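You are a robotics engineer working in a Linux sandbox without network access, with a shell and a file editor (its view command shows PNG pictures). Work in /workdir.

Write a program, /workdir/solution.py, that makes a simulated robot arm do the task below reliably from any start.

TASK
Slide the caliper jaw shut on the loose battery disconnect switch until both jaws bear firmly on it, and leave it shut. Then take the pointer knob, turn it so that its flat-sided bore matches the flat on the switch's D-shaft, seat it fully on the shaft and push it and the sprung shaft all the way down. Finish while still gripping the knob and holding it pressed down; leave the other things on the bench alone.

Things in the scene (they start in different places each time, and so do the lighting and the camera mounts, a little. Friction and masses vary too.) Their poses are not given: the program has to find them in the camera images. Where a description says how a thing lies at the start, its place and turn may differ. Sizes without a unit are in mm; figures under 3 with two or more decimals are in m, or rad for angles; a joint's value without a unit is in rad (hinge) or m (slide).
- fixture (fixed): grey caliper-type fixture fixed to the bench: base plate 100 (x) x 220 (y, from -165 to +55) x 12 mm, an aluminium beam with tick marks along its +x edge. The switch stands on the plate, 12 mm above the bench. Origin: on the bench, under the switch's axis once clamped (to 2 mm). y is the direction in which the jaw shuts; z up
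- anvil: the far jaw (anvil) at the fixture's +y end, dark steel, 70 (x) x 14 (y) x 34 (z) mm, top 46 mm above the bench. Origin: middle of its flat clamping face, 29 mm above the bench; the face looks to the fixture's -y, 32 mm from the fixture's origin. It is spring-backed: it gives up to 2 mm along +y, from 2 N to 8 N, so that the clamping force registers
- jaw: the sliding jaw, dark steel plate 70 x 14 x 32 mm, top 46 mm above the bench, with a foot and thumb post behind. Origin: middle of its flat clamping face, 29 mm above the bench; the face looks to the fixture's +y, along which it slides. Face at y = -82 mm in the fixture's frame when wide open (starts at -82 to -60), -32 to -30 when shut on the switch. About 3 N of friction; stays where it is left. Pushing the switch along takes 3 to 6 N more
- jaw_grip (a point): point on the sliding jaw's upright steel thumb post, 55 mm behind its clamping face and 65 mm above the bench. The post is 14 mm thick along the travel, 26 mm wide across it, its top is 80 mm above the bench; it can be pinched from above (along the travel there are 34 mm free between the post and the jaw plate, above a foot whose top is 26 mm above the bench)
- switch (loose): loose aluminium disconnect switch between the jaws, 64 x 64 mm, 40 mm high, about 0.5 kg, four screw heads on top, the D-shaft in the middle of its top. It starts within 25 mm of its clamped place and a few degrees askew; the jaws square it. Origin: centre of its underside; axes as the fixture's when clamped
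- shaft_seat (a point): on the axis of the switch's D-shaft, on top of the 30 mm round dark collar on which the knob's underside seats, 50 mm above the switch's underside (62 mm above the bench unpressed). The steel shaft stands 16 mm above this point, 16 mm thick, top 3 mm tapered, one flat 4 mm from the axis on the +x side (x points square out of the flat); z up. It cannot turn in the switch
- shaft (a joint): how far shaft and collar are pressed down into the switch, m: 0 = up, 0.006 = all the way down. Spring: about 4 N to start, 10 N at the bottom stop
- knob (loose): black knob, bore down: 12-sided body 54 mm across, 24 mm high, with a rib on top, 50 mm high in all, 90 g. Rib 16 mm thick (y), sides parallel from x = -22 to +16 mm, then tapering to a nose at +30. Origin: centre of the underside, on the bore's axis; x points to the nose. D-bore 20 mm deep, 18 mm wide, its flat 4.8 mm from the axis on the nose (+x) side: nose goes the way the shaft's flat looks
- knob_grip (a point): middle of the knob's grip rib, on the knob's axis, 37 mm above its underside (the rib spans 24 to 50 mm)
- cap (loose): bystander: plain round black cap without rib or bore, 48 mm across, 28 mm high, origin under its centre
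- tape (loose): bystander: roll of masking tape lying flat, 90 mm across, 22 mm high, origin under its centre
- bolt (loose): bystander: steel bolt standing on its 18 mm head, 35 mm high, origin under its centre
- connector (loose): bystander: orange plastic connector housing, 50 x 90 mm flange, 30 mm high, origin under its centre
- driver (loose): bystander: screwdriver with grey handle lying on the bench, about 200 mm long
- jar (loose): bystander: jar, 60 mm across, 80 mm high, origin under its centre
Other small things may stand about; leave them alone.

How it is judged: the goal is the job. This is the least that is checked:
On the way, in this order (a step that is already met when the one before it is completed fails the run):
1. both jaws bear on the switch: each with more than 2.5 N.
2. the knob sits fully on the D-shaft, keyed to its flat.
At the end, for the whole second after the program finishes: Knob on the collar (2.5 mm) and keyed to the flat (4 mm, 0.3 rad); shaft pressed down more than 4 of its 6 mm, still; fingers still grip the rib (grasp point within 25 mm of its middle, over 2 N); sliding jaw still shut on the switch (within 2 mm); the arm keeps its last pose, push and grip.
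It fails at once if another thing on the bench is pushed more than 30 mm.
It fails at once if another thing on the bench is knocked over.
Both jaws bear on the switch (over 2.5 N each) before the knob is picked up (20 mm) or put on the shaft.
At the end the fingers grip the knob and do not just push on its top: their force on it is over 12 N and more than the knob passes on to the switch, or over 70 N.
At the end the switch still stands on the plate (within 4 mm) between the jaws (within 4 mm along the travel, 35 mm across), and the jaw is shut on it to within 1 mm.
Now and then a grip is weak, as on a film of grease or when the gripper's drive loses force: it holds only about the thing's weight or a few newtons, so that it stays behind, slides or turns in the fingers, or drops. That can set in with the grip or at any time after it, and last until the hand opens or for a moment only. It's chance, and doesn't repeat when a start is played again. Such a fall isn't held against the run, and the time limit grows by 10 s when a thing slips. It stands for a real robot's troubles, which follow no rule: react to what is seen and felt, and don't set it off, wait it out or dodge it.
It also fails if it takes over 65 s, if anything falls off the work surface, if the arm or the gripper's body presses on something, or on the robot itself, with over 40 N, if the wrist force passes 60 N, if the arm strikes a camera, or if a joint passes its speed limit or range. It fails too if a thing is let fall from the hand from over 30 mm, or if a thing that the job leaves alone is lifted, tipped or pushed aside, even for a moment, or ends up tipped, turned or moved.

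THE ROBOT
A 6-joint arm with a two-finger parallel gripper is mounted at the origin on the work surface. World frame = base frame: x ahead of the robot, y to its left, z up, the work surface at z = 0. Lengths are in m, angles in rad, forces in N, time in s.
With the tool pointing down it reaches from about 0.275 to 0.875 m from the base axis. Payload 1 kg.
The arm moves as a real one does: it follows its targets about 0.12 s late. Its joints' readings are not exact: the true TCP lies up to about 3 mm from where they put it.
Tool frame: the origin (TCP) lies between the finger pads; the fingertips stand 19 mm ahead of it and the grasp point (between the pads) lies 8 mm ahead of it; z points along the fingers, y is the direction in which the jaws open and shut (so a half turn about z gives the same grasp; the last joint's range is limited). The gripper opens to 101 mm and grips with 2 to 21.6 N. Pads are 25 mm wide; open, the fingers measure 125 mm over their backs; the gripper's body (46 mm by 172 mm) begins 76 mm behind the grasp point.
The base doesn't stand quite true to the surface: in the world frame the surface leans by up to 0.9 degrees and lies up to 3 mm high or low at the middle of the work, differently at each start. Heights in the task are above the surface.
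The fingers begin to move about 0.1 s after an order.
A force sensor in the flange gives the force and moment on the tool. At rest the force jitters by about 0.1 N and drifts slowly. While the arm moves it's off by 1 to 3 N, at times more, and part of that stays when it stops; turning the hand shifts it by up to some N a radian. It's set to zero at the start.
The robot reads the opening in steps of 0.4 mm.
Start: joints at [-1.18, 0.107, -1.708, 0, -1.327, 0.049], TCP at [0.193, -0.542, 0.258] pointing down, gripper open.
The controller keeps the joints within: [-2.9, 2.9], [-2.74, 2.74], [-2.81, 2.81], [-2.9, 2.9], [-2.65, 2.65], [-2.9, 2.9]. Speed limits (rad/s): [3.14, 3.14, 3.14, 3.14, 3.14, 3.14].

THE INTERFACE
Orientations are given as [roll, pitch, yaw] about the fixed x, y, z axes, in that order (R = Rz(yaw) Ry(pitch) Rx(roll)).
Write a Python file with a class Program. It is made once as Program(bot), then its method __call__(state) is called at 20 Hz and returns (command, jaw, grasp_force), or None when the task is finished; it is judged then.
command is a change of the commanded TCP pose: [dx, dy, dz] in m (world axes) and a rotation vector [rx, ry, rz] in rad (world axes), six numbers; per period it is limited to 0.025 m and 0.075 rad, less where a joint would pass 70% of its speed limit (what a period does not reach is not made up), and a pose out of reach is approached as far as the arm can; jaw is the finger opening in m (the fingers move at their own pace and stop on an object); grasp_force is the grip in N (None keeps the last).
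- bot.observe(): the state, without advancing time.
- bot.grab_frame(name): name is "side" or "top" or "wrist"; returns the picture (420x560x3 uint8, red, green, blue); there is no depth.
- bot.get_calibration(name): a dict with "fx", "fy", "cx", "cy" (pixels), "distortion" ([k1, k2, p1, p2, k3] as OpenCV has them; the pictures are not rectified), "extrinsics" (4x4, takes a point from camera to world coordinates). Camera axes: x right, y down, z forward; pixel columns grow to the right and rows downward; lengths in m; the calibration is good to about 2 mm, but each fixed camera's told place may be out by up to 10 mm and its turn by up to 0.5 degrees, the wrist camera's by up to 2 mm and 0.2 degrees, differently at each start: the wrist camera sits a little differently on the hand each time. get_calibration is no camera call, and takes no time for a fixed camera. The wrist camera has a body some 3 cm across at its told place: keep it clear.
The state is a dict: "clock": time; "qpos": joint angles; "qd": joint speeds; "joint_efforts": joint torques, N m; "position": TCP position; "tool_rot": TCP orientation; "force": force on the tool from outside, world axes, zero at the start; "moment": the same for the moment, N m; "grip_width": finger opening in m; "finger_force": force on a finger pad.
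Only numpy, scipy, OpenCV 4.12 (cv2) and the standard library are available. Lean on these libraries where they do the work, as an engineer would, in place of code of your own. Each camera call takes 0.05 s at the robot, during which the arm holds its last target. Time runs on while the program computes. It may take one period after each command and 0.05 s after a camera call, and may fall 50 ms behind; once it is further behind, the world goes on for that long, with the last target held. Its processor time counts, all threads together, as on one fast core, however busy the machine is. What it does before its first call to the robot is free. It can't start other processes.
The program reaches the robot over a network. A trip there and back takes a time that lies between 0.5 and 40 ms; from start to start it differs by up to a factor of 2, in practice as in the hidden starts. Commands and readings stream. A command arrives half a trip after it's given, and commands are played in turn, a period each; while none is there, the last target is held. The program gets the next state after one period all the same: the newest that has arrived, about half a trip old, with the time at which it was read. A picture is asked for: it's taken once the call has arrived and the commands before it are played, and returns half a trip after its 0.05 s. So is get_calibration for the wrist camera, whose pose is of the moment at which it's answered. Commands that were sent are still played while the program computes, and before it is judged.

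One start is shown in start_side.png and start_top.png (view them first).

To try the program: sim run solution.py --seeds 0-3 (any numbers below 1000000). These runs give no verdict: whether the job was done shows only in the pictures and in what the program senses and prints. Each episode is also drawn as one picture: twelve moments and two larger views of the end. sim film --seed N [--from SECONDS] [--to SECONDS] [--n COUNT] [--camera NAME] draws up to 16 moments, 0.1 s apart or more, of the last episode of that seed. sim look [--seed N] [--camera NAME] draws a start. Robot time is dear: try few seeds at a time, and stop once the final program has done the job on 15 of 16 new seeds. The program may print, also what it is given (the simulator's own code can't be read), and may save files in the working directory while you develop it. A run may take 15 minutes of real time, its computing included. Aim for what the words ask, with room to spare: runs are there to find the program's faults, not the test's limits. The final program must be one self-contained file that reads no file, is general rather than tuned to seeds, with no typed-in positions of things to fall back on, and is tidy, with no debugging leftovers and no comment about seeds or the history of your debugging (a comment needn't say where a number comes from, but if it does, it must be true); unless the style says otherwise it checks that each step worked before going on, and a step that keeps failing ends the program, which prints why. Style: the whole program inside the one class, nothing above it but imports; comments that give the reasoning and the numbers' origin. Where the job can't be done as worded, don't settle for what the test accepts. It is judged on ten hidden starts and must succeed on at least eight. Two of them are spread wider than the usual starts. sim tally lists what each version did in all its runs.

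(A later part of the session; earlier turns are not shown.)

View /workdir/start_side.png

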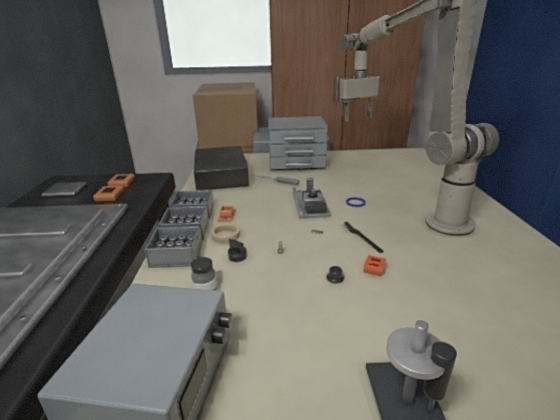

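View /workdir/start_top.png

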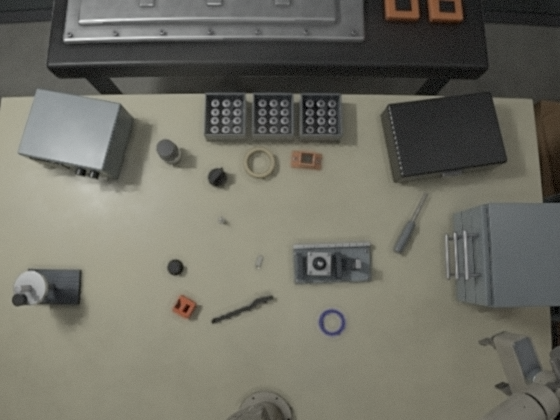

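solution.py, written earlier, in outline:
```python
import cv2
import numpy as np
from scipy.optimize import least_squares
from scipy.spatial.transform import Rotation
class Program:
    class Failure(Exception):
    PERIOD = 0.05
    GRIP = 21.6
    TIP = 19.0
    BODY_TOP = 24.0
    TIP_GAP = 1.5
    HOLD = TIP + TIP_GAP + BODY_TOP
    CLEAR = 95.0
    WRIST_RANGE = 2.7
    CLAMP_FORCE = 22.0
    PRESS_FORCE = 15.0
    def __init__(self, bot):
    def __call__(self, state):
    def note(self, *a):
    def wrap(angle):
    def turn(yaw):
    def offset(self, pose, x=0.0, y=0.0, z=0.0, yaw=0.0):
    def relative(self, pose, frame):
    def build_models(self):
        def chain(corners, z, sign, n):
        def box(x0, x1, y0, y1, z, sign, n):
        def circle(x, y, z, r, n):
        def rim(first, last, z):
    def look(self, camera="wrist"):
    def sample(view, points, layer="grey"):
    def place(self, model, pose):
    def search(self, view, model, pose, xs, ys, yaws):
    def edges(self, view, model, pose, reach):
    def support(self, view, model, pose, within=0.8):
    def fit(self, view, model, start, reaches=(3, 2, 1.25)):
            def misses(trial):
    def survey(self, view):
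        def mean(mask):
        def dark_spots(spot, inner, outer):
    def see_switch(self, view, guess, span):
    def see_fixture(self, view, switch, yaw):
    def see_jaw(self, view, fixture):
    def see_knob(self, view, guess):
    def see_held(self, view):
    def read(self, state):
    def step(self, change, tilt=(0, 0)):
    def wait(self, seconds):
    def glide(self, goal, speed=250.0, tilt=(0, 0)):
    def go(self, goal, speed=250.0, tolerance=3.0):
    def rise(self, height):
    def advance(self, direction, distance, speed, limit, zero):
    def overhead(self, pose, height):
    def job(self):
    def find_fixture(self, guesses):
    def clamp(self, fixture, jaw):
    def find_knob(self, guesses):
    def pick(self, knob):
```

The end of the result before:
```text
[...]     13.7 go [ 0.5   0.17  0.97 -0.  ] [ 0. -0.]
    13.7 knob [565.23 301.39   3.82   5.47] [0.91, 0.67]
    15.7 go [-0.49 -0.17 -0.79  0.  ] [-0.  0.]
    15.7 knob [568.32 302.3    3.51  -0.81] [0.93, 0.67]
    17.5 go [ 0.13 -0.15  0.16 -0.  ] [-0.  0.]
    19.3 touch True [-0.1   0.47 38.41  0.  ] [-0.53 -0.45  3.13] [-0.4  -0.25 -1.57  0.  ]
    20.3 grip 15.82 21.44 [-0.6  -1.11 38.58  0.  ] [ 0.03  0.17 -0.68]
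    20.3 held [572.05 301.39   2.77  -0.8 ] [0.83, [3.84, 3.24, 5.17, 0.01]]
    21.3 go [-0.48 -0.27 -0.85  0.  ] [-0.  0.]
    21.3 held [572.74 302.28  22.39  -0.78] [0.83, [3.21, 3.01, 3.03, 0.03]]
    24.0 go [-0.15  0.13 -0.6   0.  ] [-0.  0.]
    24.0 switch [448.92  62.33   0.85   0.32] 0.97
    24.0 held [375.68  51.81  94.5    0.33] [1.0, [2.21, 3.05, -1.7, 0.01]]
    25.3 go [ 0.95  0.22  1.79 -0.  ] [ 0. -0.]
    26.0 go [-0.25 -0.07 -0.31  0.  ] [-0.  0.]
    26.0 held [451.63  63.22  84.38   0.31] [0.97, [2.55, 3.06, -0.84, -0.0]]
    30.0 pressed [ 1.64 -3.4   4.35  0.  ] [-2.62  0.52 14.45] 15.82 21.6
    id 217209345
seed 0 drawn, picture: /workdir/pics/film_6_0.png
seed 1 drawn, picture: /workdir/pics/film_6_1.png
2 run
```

```bash
cd /workdir; sed -i "s/s.id='%d'%(time.time()\*1000%1e9)/s.id='%d'%(bot.get_calibration('top')['extrinsics'][0][3]*1e7%1e5)/" wrap.txt
cat > show.py <<'E'
import pickle,sys,cv2,numpy as np
from solution import Program
P=Program.__new__(Program)
def load(i):
    L,N,V=pickle.load(open(f'd/r_{i}.pkl','rb'))
    for v in V: v['image']=v['image'].astype(np.float32); v['grey']=cv2.GaussianBlur(v['image'].mean(2),(0,0),.7)
    return L,N,V
def tile(v,model,pose,size=200):
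    pts=P.place(model,pose)[0]; ray=(pts-v['eye'])@v['axes']; xy=ray[:,:2]/ray[:,2:]; uv=xy*(1+v['k1']*(xy**2).sum(1,keepdims=True))*v['focal']+v['centre']
    c=(uv.max(0)+uv.min(0))/2; k=480/max(size,np.ptp(uv,axis=0).max()*1.2)
    im=cv2.warpAffine((255*(v['image'][...,::-1]/255)**.7).astype(np.uint8),np.array([[k,0,240-k*c[0]],[0,k,240-k*c[1]]]),(480,480),flags=cv2.INTER_CUBIC)
    for u in (uv-c)*k+240: cv2.circle(im,tuple(np.round(u).astype(int)),1,(0,0,255),-1)
    return im
def sheet(T,w=4):
    T=T+[T[0]*0]*(-len(T)%w); cv2.imwrite('m.png',np.vstack([np.hstack(T[i:i+w]) for i in range(0,len(T),w)]))
if __name__=='__main__':
    T=[]
    for i in sys.argv[2].split(','):
        L,N,V=load(i)
        for n,pose,j,m in N:
            if sys.argv[1]=='all' or n in sys.argv[1]:
                t=tile(V[j],m,pose); cv2.putText(t,'%s %s %.1f'%(i,n,V[j]['t']),(5,20),0,.6,(0,255,255),2); T.append(t)
    sheet(T)
E
python3 show.py all 217209345
```

View /workdir/m.png

View /workdir/pics/film_6_1.png

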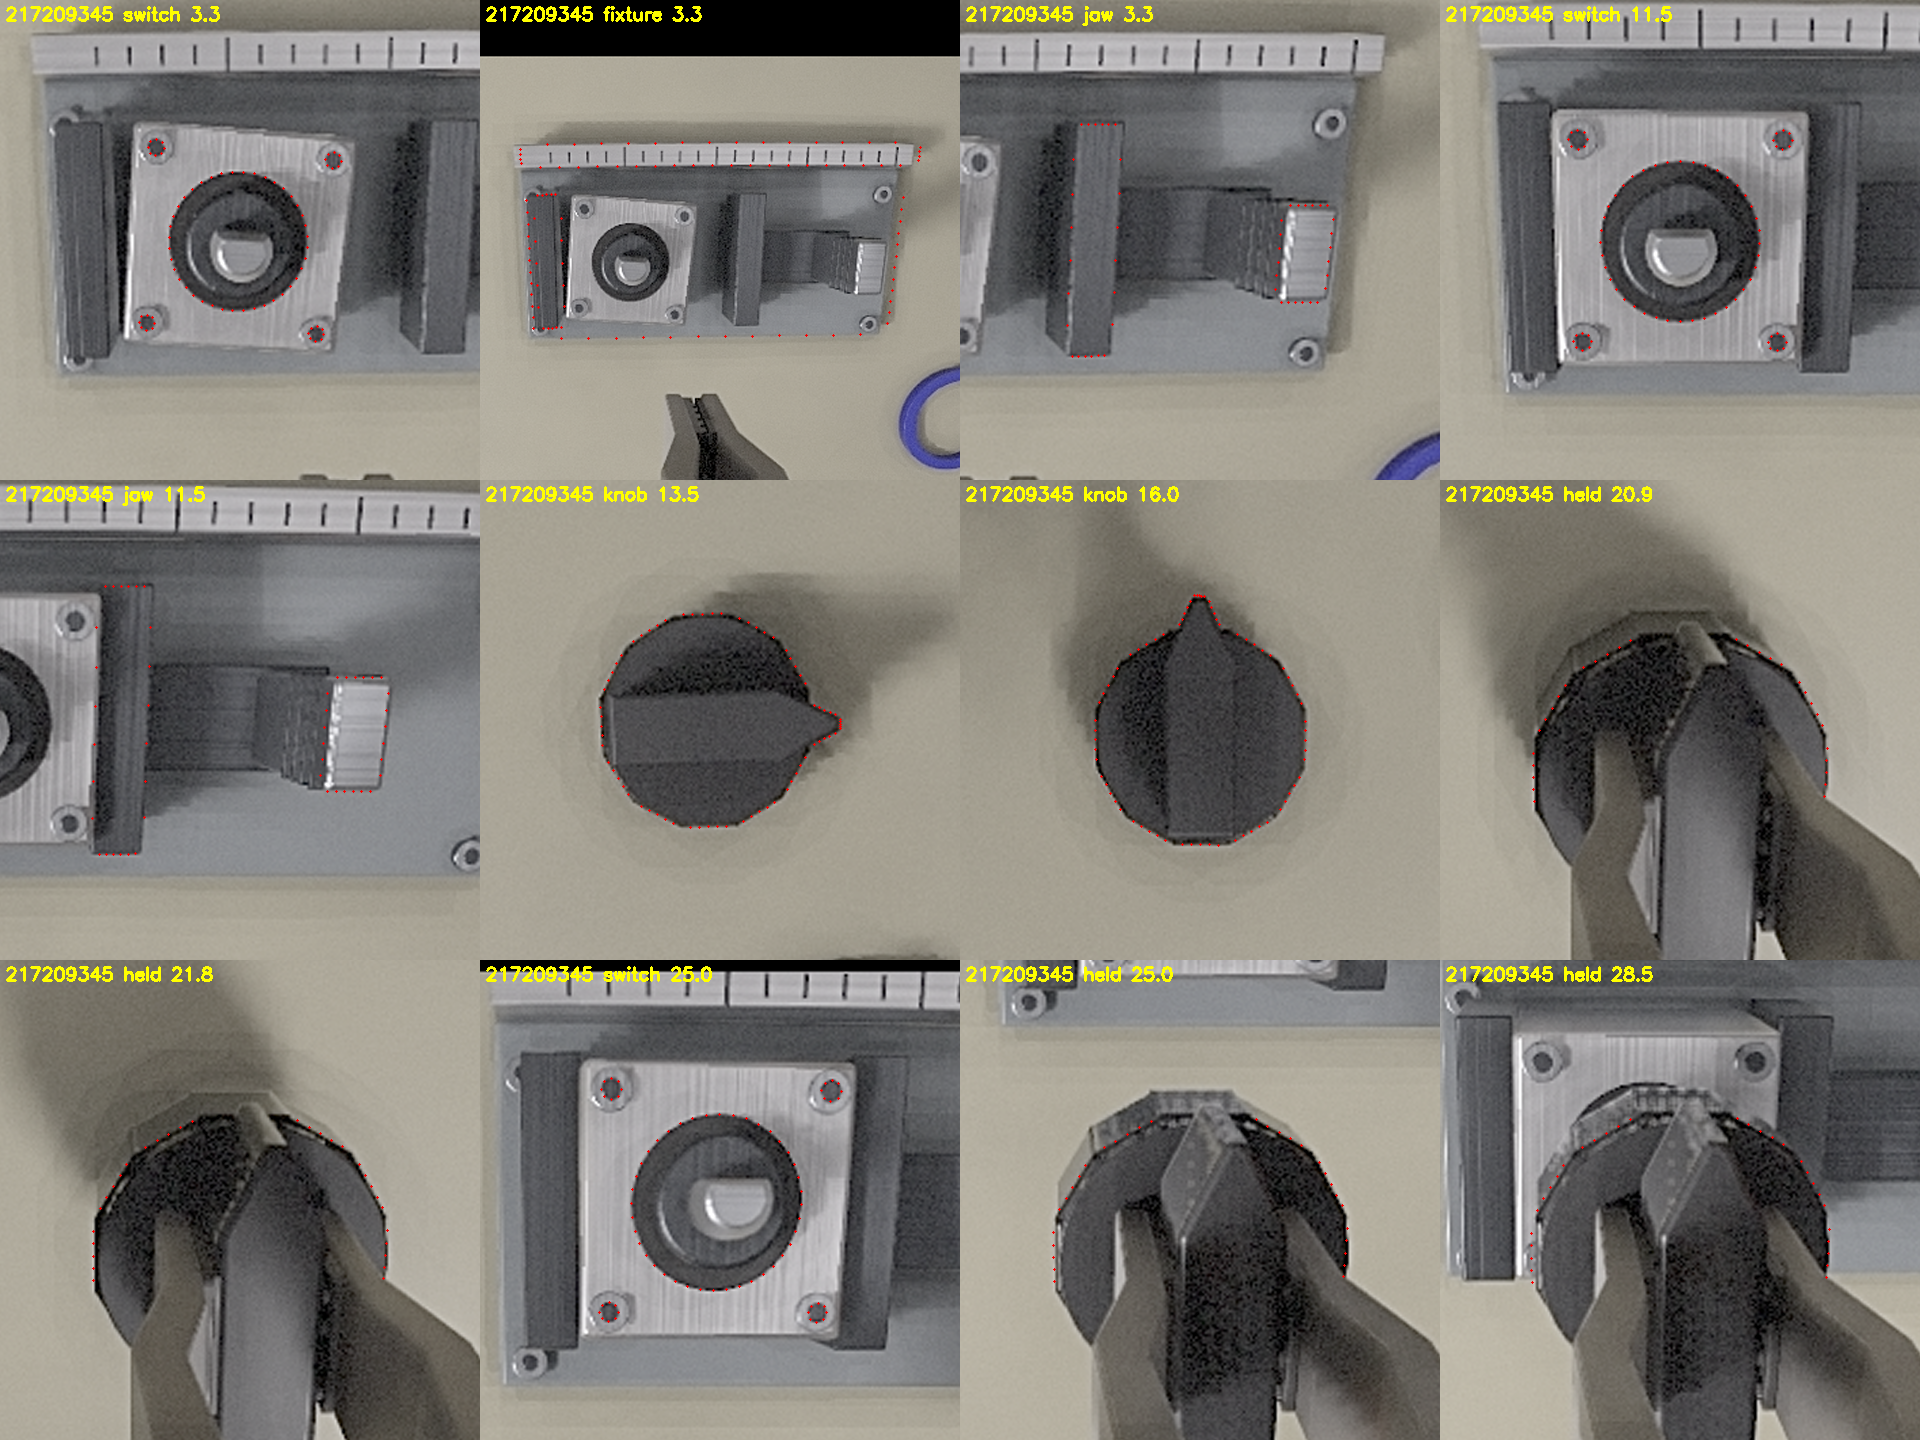

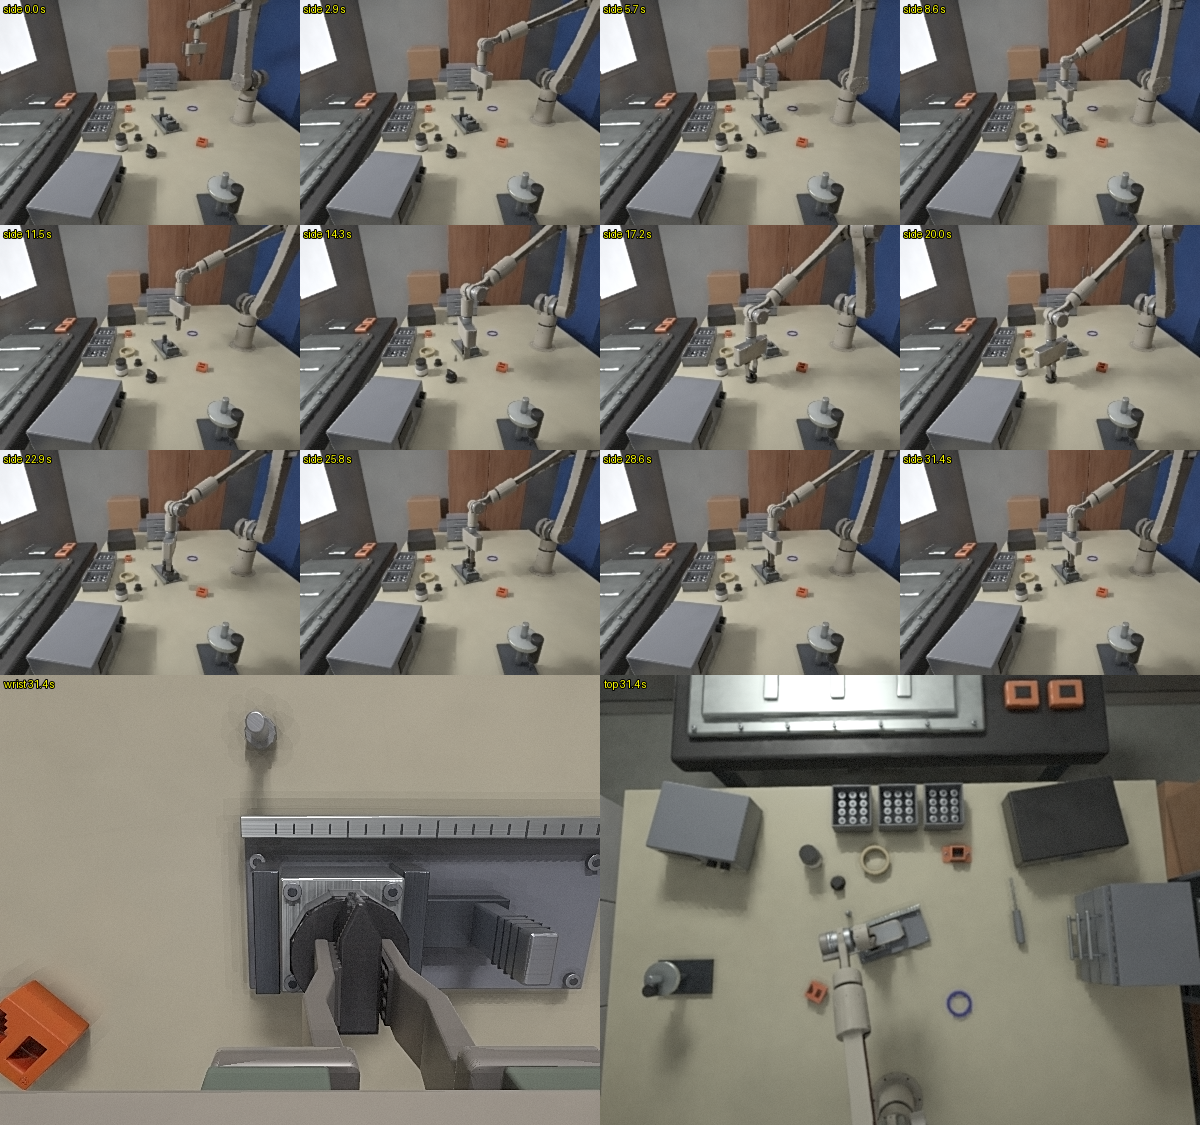

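```bash
cd /workdir; sim film --seed 1 --from 20 --to 31 --n 12 --camera wrist; python3 -c "
from show import *
np.set_printoptions(precision=2,suppress=True,linewidth=200)
L,N,V=load('217209345')
for st,t,p in L:
    c=st['clock']
    if (7.5<c<9.6 or 18.5<c<21.8 or c>28.3) and round(c*20)%2==0: print(round(c,2),t[:3],p[:3]-t[:3],st['force'],st['moment'],round(st['grip_width']*1000,1),round(st['finger_force'],1))
"
```

```text
picture: /workdir/pics/part_0_1.png
7.51 [ 411.04 -110.01   86.83] [-0.5  -2.22  0.2 ] [-4.5  -5.81  0.52] [-0.89  0.09 -0.02] 0.4 2.1
7.61 [ 411.37 -109.06   86.83] [-0.44 -2.08  0.21] [-4.22 -5.78  0.7 ] [-0.87  0.08 -0.02] 0.4 2.1
7.71 [ 411.7  -108.12   86.83] [-0.43 -2.07  0.21] [-4.34 -5.76  0.84] [-0.89  0.07 -0.02] 0.4 2.1
7.81 [ 412.02 -107.17   86.83] [-0.41 -2.02  0.21] [-3.99 -5.86  0.77] [-0.89  0.06 -0.02] 0.4 2.1
7.91 [ 412.35 -106.23   86.83] [-0.68 -2.81  0.24] [-4.58 -7.74  1.17] [-1.23  0.13 -0.04] 0.4 3.0
8.01 [ 412.68 -105.28   86.83] [-0.92 -3.5   0.25] [-4.92 -8.74  1.43] [-1.4   0.18 -0.03] 0.4 3.5
8.11 [ 413.01 -104.34   86.83] [-1.15 -4.16  0.27] [-4.82 -9.55  1.21] [-1.56  0.23 -0.04] 0.4 3.9
8.21 [ 413.34 -103.4    86.83] [-1.36 -4.8   0.29] [ -5.46 -10.39   1.62] [-1.73  0.27 -0.05] 0.4 4.4
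8.31 [ 413.67 -102.45   86.83] [-1.58 -5.43  0.3 ] [ -5.87 -11.5    1.66] [-1.9   0.32 -0.04] 0.4 4.9
8.41 [ 413.99 -101.51   86.83] [-1.8  -6.07  0.32] [ -6.19 -12.49   1.62] [-2.07  0.36 -0.04] 0.4 5.3
8.51 [ 414.32 -100.56   86.83] [-2.01 -6.71  0.33] [ -6.16 -13.     1.44] [-2.24  0.4  -0.05] 0.4 5.8
8.61 [414.65 -99.62  86.83] [-2.24 -7.38  0.35] [ -6.54 -14.39   1.41] [-2.43  0.46 -0.05] 0.4 6.3
8.71 [414.98 -98.67  86.83] [-2.55 -8.29  0.37] [ -6.75 -15.77   1.55] [-2.67  0.52 -0.05] 0.4 7.0
8.81 [415.31 -97.73  86.83] [-2.87 -9.19  0.39] [ -7.1  -16.93   1.59] [-2.91  0.57 -0.05] 0.4 7.6
8.91 [415.63 -96.78  86.83] [ -3.18 -10.09   0.41] [ -7.49 -18.25   1.63] [-3.15  0.63 -0.05] 0.4 8.3
9.01 [415.8  -96.31  86.83] [ -3.33 -10.53   0.43] [ -7.9  -19.4    1.62] [-3.39  0.69 -0.05] 0.4 8.9
9.11 [415.8  -96.31  86.83] [ -3.31 -10.48   0.45] [ -8.4  -20.83   1.57] [-3.62  0.75 -0.06] 0.4 9.6
9.21 [415.8  -96.31  86.83] [ -3.31 -10.47   0.45] [ -8.51 -21.18   1.58] [-3.68  0.76 -0.06] 0.4 9.7
9.31 [415.8  -96.31  86.83] [ -3.31 -10.47   0.45] [ -8.31 -21.24   1.72] [-3.68  0.77 -0.06] 0.4 9.7
9.41 [415.47 -97.26  86.83] [-2.98 -9.52  0.45] [ -8.41 -20.9    1.69] [-3.67  0.76 -0.06] 0.4 9.7
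9.51 [ 413.34 -103.4    86.83] [-0.85 -3.39  0.45] [ -8.25 -20.9    1.53] [-3.67  0.76 -0.05] 0.4 9.7
18.6 [541.91 294.64  53.5 ] [0.13 0.08 2.16] [ 2.82 -1.57  0.33] [-0.04 -0.11  0.01] 33.9 0.0
18.7 [541.91 294.64  52.5 ] [0.11 0.13 2.16] [ 3.22 -1.6  -0.11] [-0.03 -0.1  -0.  ] 33.9 0.0
18.8 [541.91 294.64  51.5 ] [0.09 0.08 2.12] [ 2.93 -1.35 -0.31] [-0.03 -0.11  0.01] 33.9 0.0
18.9 [541.91 294.64  50.5 ] [0.05 0.09 2.1 ] [ 3.31 -1.72 -0.18] [-0.04 -0.11  0.  ] 33.9 0.0
19.0 [541.91 294.64  49.5 ] [0.07 0.07 2.11] [ 3.03 -2.22 -0.01] [-0.04 -0.11  0.  ] 33.9 0.0
19.1 [541.91 294.64  48.5 ] [0.06 0.09 2.1 ] [ 3.45 -1.67  0.11] [-0.04 -0.11 -0.  ] 33.9 0.0
19.2 [541.91 294.64  47.5 ] [0.06 0.07 2.1 ] [ 3.14 -1.57  0.15] [-0.03 -0.11  0.01] 33.9 0.0
19.3 [541.91 294.64  46.5 ] [0.06 0.08 2.1 ] [ 2.74 -1.44 -0.02] [-0.03 -0.1   0.  ] 33.9 0.0
19.4 [541.91 294.64  45.5 ] [0.06 0.08 2.1 ] [ 2.73 -1.93 -0.11] [-0.03 -0.1  -0.  ] 33.9 0.2
19.5 [541.91 294.64  45.  ] [0.45 0.29 2.57] [ 2.61 -1.62  2.17] [-0.04  0.03  0.03] 33.9 1.1
19.6 [541.91 294.64  45.  ] [0.71 0.46 2.55] [ 2.47 -1.69  3.79] [-0.06  0.13  0.02] 33.9 2.0
19.7 [541.91 294.64  45.  ] [1.46 0.84 2.57] [ 2.46 -1.7   4.38] [-0.03  0.1   0.  ] 33.9 2.3
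19.8 [541.91 294.64  45.39] [1.46 0.84 2.17] [ 2.26 -1.43  5.7 ] [-0.04  0.15  0.  ] 33.9 2.7
19.9 [541.91 294.64  47.66] [ 1.46  0.84 -0.11] [ 1.95 -1.72  5.92] [-0.05  0.16  0.01] 33.9 2.9
20.0 [541.91 294.64  49.06] [ 1.46  0.84 -1.5 ] [ 2.59 -1.54  5.32] [-0.02  0.09 -0.  ] 33.9 2.6
20.1 [541.91 294.64  49.06] [ 1.2   0.67 -1.46] [ 3.63 -1.32  2.08] [ 0.04 -0.19 -0.01] 33.9 0.9
20.2 [541.91 294.64  49.06] [-0.49 -0.04 -1.5 ] [ 3.04 -1.16  1.61] [ 0.07 -0.06  0.01] 33.1 0.8
20.3 [541.91 294.64  49.06] [-0.75 -0.36 -1.49] [ 3.12 -1.44  1.  ] [-0.   -0.12 -0.  ] 22.1 0.6
20.4 [541.91 294.64  49.06] [-0.94 -0.42 -1.48] [ 3.07 -1.75  0.3 ] [-0.04 -0.15 -0.  ] 15.8 22.1
20.5 [541.91 294.64  49.06] [-1.01 -0.46 -1.48] [ 3.65 -1.66 -0.37] [-0.02 -0.16  0.  ] 15.8 22.1
20.6 [541.91 294.64  49.06] [-1.21 -0.57 -1.46] [ 3.66 -1.71 -0.7 ] [-0.02 -0.15  0.01] 15.8 22.1
20.7 [541.91 294.64  49.06] [-1.39 -0.64 -1.45] [ 3.51 -1.49 -1.28] [-0.03 -0.13  0.  ] 15.8 22.0
20.8 [541.91 294.64  49.06] [-1.4  -0.7  -1.36] [ 3.47 -1.66 -1.21] [-0.03 -0.12  0.01] 15.8 22.0
21.01 [541.91 294.64  52.83] [-0.61 -0.3  -4.17] [ 2.9  -1.39 -1.34] [-0.02 -0.11  0.01] 15.8 22.0
21.11 [541.91 294.64  61.29] [ -0.53  -0.24 -12.06] [ 3.37 -1.59 -1.41] [-0.02 -0.12  0.01] 15.8 22.0
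21.21 [541.91 294.64  68.07] [ -1.41  -0.77 -15.22] [ 2.96 -1.76 -1.74] [-0.03 -0.09  0.  ] 15.8 22.0
21.31 [541.91 294.64  69.06] [-0.18 -0.05 -7.12] [ 2.25 -1.36 -2.03] [-0.02 -0.08  0.  ] 15.8 22.0
21.41 [541.91 294.64  69.06] [1.77 1.05 0.87] [ 3.2  -0.68 -0.41] [-0.01 -0.13  0.  ] 15.8 22.0
21.51 [541.91 294.64  69.06] [0.98 0.61 1.4 ] [ 2.99 -0.95 -1.71] [-0.01 -0.11  0.01] 15.8 22.0
21.61 [541.91 294.64  69.06] [0.05 0.04 0.42] [ 2.99 -1.48 -2.09] [-0.05 -0.09  0.  ] 15.8 22.0
21.71 [541.91 294.64  69.06] [1.   0.61 1.48] [ 3.33 -1.25 -1.35] [-0.   -0.12  0.01] 15.8 22.0
28.32 [444.83 -11.98 131.11] [-0.46 -0.13 -0.47] [-4.74 -1.15 -1.14] [-0.01  0.17  0.03] 15.8 22.0
28.38 [444.83 -11.98 131.11] [-0.49 -0.13 -0.49] [-4.62 -1.06 -1.  ] [-0.01  0.16  0.03] 15.8 22.0
28.43 [444.83 -11.98 131.11] [-0.49 -0.13 -0.5 ] [-4.82 -0.92 -1.12] [-0.01  0.17  0.03] 15.8 22.0
28.48 [444.83 -11.98 131.11] [-0.47 -0.13 -0.48] [-4.9  -1.22 -1.01] [-0.01  0.17  0.03] 15.8 22.0
28.52 [444.36 -12.11 130.13] [ 0.02 -0.    0.52] [-4.76 -0.94 -1.18] [-0.02  0.17  0.03] 15.8 22.0
28.68 [444.36 -12.11 129.63] [-0. -0.  1.] [-4.84 -0.86 -1.28] [-0.01  0.17  0.03] 15.8 22.0
28.78 [444.36 -12.11 128.63] [ 0.14 -0.    1.96] [-4.82 -0.82 -1.  ] [-0.01  0.17  0.03] 15.8 22.0
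28.88 [444.36 -12.11 127.63] [ 0.24 -0.    2.24] [-4.96 -1.16 -0.93] [-0.01  0.17  0.03] 15.8 22.0
28.98 [444.36 -12.11 126.63] [-0.04  0.    1.99] [-4.63 -1.02 -1.  ] [-0.02  0.17  0.03] 15.8 22.0
29.08 [444.36 -12.11 125.63] [-0.01 -0.01  1.95] [-4.83 -1.08 -0.73] [-0.02  0.16  0.03] 15.8 22.0
29.18 [444.36 -12.11 124.63] [ 0.01 -0.01  1.94] [-5.07 -1.21 -0.93] [-0.02  0.17  0.03] 15.8 22.0
29.28 [444.36 -12.11 123.63] [-0.01 -0.01  1.9 ] [-4.84 -1.36 -1.19] [-0.02  0.16  0.03] 15.8 22.0
29.38 [444.36 -12.11 122.63] [ 0.01 -0.01  1.9 ] [-4.7  -1.3  -1.03] [-0.01  0.17  0.03] 15.8 22.0
29.48 [444.36 -12.11 121.63] [ 0.01 -0.01  1.9 ] [-4.52 -1.04 -0.82] [-0.01  0.16  0.03] 15.8 22.0
29.58 [444.36 -12.11 120.63] [ 0.01 -0.01  1.9 ] [-5.15 -0.73 -0.89] [-0.01  0.17  0.03] 15.8 22.0
29.68 [444.36 -12.11 119.63] [ 0.01 -0.01  1.9 ] [-4.69 -0.9  -1.22] [-0.01  0.16  0.03] 15.8 22.0
29.78 [444.36 -12.11 118.63] [ 0.1  -0.02  1.92] [-4.85 -0.57 -0.77] [-0.01  0.15  0.03] 15.8 22.0
29.88 [444.36 -12.11 117.63] [0.18 0.   2.01] [-4.71 -0.75 -0.79] [0.   0.14 0.03] 15.8 22.0
29.98 [444.36 -12.11 116.63] [0.19 0.01 1.99] [-4.21 -0.57 -0.55] [0.   0.13 0.03] 15.8 22.0
30.08 [444.36 -12.11 115.63] [0.19 0.01 2.  ] [-4.34 -1.11 -0.73] [-0.    0.12  0.03] 15.8 22.0
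30.18 [444.36 -12.11 114.63] [0.18 0.02 1.99] [-4.39 -0.97 -0.3 ] [0.01 0.11 0.03] 15.8 22.0
30.28 [444.36 -12.11 113.63] [0.18 0.02 1.99] [-4.35 -0.63 -0.44] [0.01 0.11 0.03] 15.8 22.0
30.38 [444.36 -12.11 112.63] [0.17 0.03 1.99] [-4.16 -0.72 -1.2 ] [0.02 0.1  0.03] 15.8 22.0
30.48 [444.36 -12.11 111.63] [0.17 0.03 1.98] [-4.1  -0.85 -0.6 ] [0.01 0.08 0.03] 15.8 22.0
30.58 [444.36 -12.11 110.63] [0.17 0.04 1.98] [-4.3  -1.17 -0.81] [0.01 0.07 0.03] 15.8 22.0
30.68 [444.36 -12.11 109.63] [0.15 0.01 1.98] [-4.46 -0.94 -0.31] [0.02 0.08 0.03] 15.8 22.0
30.78 [444.36 -12.11 108.63] [0.15 0.01 1.97] [-4.2  -0.47 -0.23] [0.02 0.07 0.03] 15.8 22.0
30.88 [444.36 -12.11 107.63] [0.15 0.02 1.97] [-4.43 -0.96 -0.12] [0.02 0.06 0.02] 15.8 22.0
30.98 [444.36 -12.11 106.63] [0.14 0.03 1.97] [-4.31 -1.08 -0.28] [0.02 0.07 0.03] 15.8 22.0
31.08 [444.36 -12.11 105.63] [0.14 0.04 1.97] [-4.3  -1.08 -0.56] [0.01 0.06 0.03] 15.8 22.0
31.18 [444.36 -12.11 104.63] [ 0.34 -0.01  2.88] [-5.14 -0.96  1.54] [0.01 0.22 0.03] 15.8 22.1
31.28 [444.36 -12.11 103.63] [ 1.   -0.11  3.54] [-5.02 -0.84  2.91] [-0.    0.24  0.03] 15.8 22.1
31.38 [444.36 -12.11 102.63] [ 1.05 -0.11  3.52] [-5.43 -0.82  3.93] [0.01 0.27 0.04] 15.8 22.2
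31.48 [444.36 -12.11 101.63] [ 1.05 -0.1   3.54] [-5.8  -0.87  5.22] [0.04 0.32 0.03] 15.8 22.2
31.58 [444.36 -12.11 100.63] [ 1.05 -0.1   3.52] [-6.16 -0.84  5.84] [0.06 0.36 0.04] 15.8 22.3
31.68 [444.36 -12.11  99.63] [ 1.32 -0.15  3.81] [-6.06 -0.89  6.74] [0.05 0.37 0.04] 15.8 22.3
31.78 [444.36 -12.11  98.63] [ 1.64 -0.18  4.23] [-6.09 -0.9   7.19] [0.04 0.39 0.03] 15.8 22.3
31.88 [444.36 -12.11  97.63] [ 1.72 -0.18  4.56] [-6.28 -0.96  7.82] [0.05 0.44 0.03] 15.8 22.4
31.98 [444.36 -12.11  96.63] [ 1.75 -0.18  4.85] [-6.48 -0.91  8.67] [0.05 0.49 0.03] 15.8 22.4
32.08 [444.36 -12.11  96.13] [ 1.84 -0.18  5.23] [-7.35 -0.69 11.21] [0.1  0.67 0.04] 15.8 22.6
32.18 [444.36 -12.11  96.13] [ 1.88 -0.18  5.22] [-8.22 -0.84 13.36] [0.13 0.86 0.04] 15.8 22.7
32.28 [444.36 -12.11  96.13] [ 1.9  -0.18  5.21] [-8.46 -0.61 13.8 ] [0.13 0.92 0.03] 15.8 22.7
32.38 [444.36 -12.11  96.13] [ 1.9  -0.18  5.21] [-8.79 -0.6  13.53] [0.13 0.94 0.04] 15.8 22.7
32.48 [444.36 -12.11  96.13] [ 1.91 -0.17  5.21] [-8.83 -0.56 13.84] [0.13 0.93 0.04] 15.8 22.7
32.58 [444.36 -12.11  96.13] [ 1.9  -0.18  5.21] [-8.64 -0.4  13.89] [0.13 0.93 0.04] 15.8 22.7
32.68 [444.36 -12.11  96.13] [ 1.91 -0.18  5.21] [-8.8  -0.83 14.02] [0.13 0.93 0.04] 15.8 22.7
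32.78 [444.36 -12.11  96.13] [ 1.91 -0.18  5.21] [-8.86 -0.8  13.99] [0.13 0.93 0.04] 15.8 22.7
32.88 [444.36 -12.11  96.13] [ 1.91 -0.18  5.21] [-8.6  -0.7  13.99] [0.13 0.93 0.03] 15.8 22.7
32.98 [444.36 -12.11  96.13] [ 1.9  -0.18  5.21] [-8.88 -0.55 14.04] [0.13 0.93 0.04] 15.8 22.7
33.08 [444.36 -12.11  96.13] [ 1.9  -0.17  5.21] [-8.64 -0.8  13.92] [0.13 0.93 0.04] 15.8 22.7
```

View /workdir/pics/part_0_1.png

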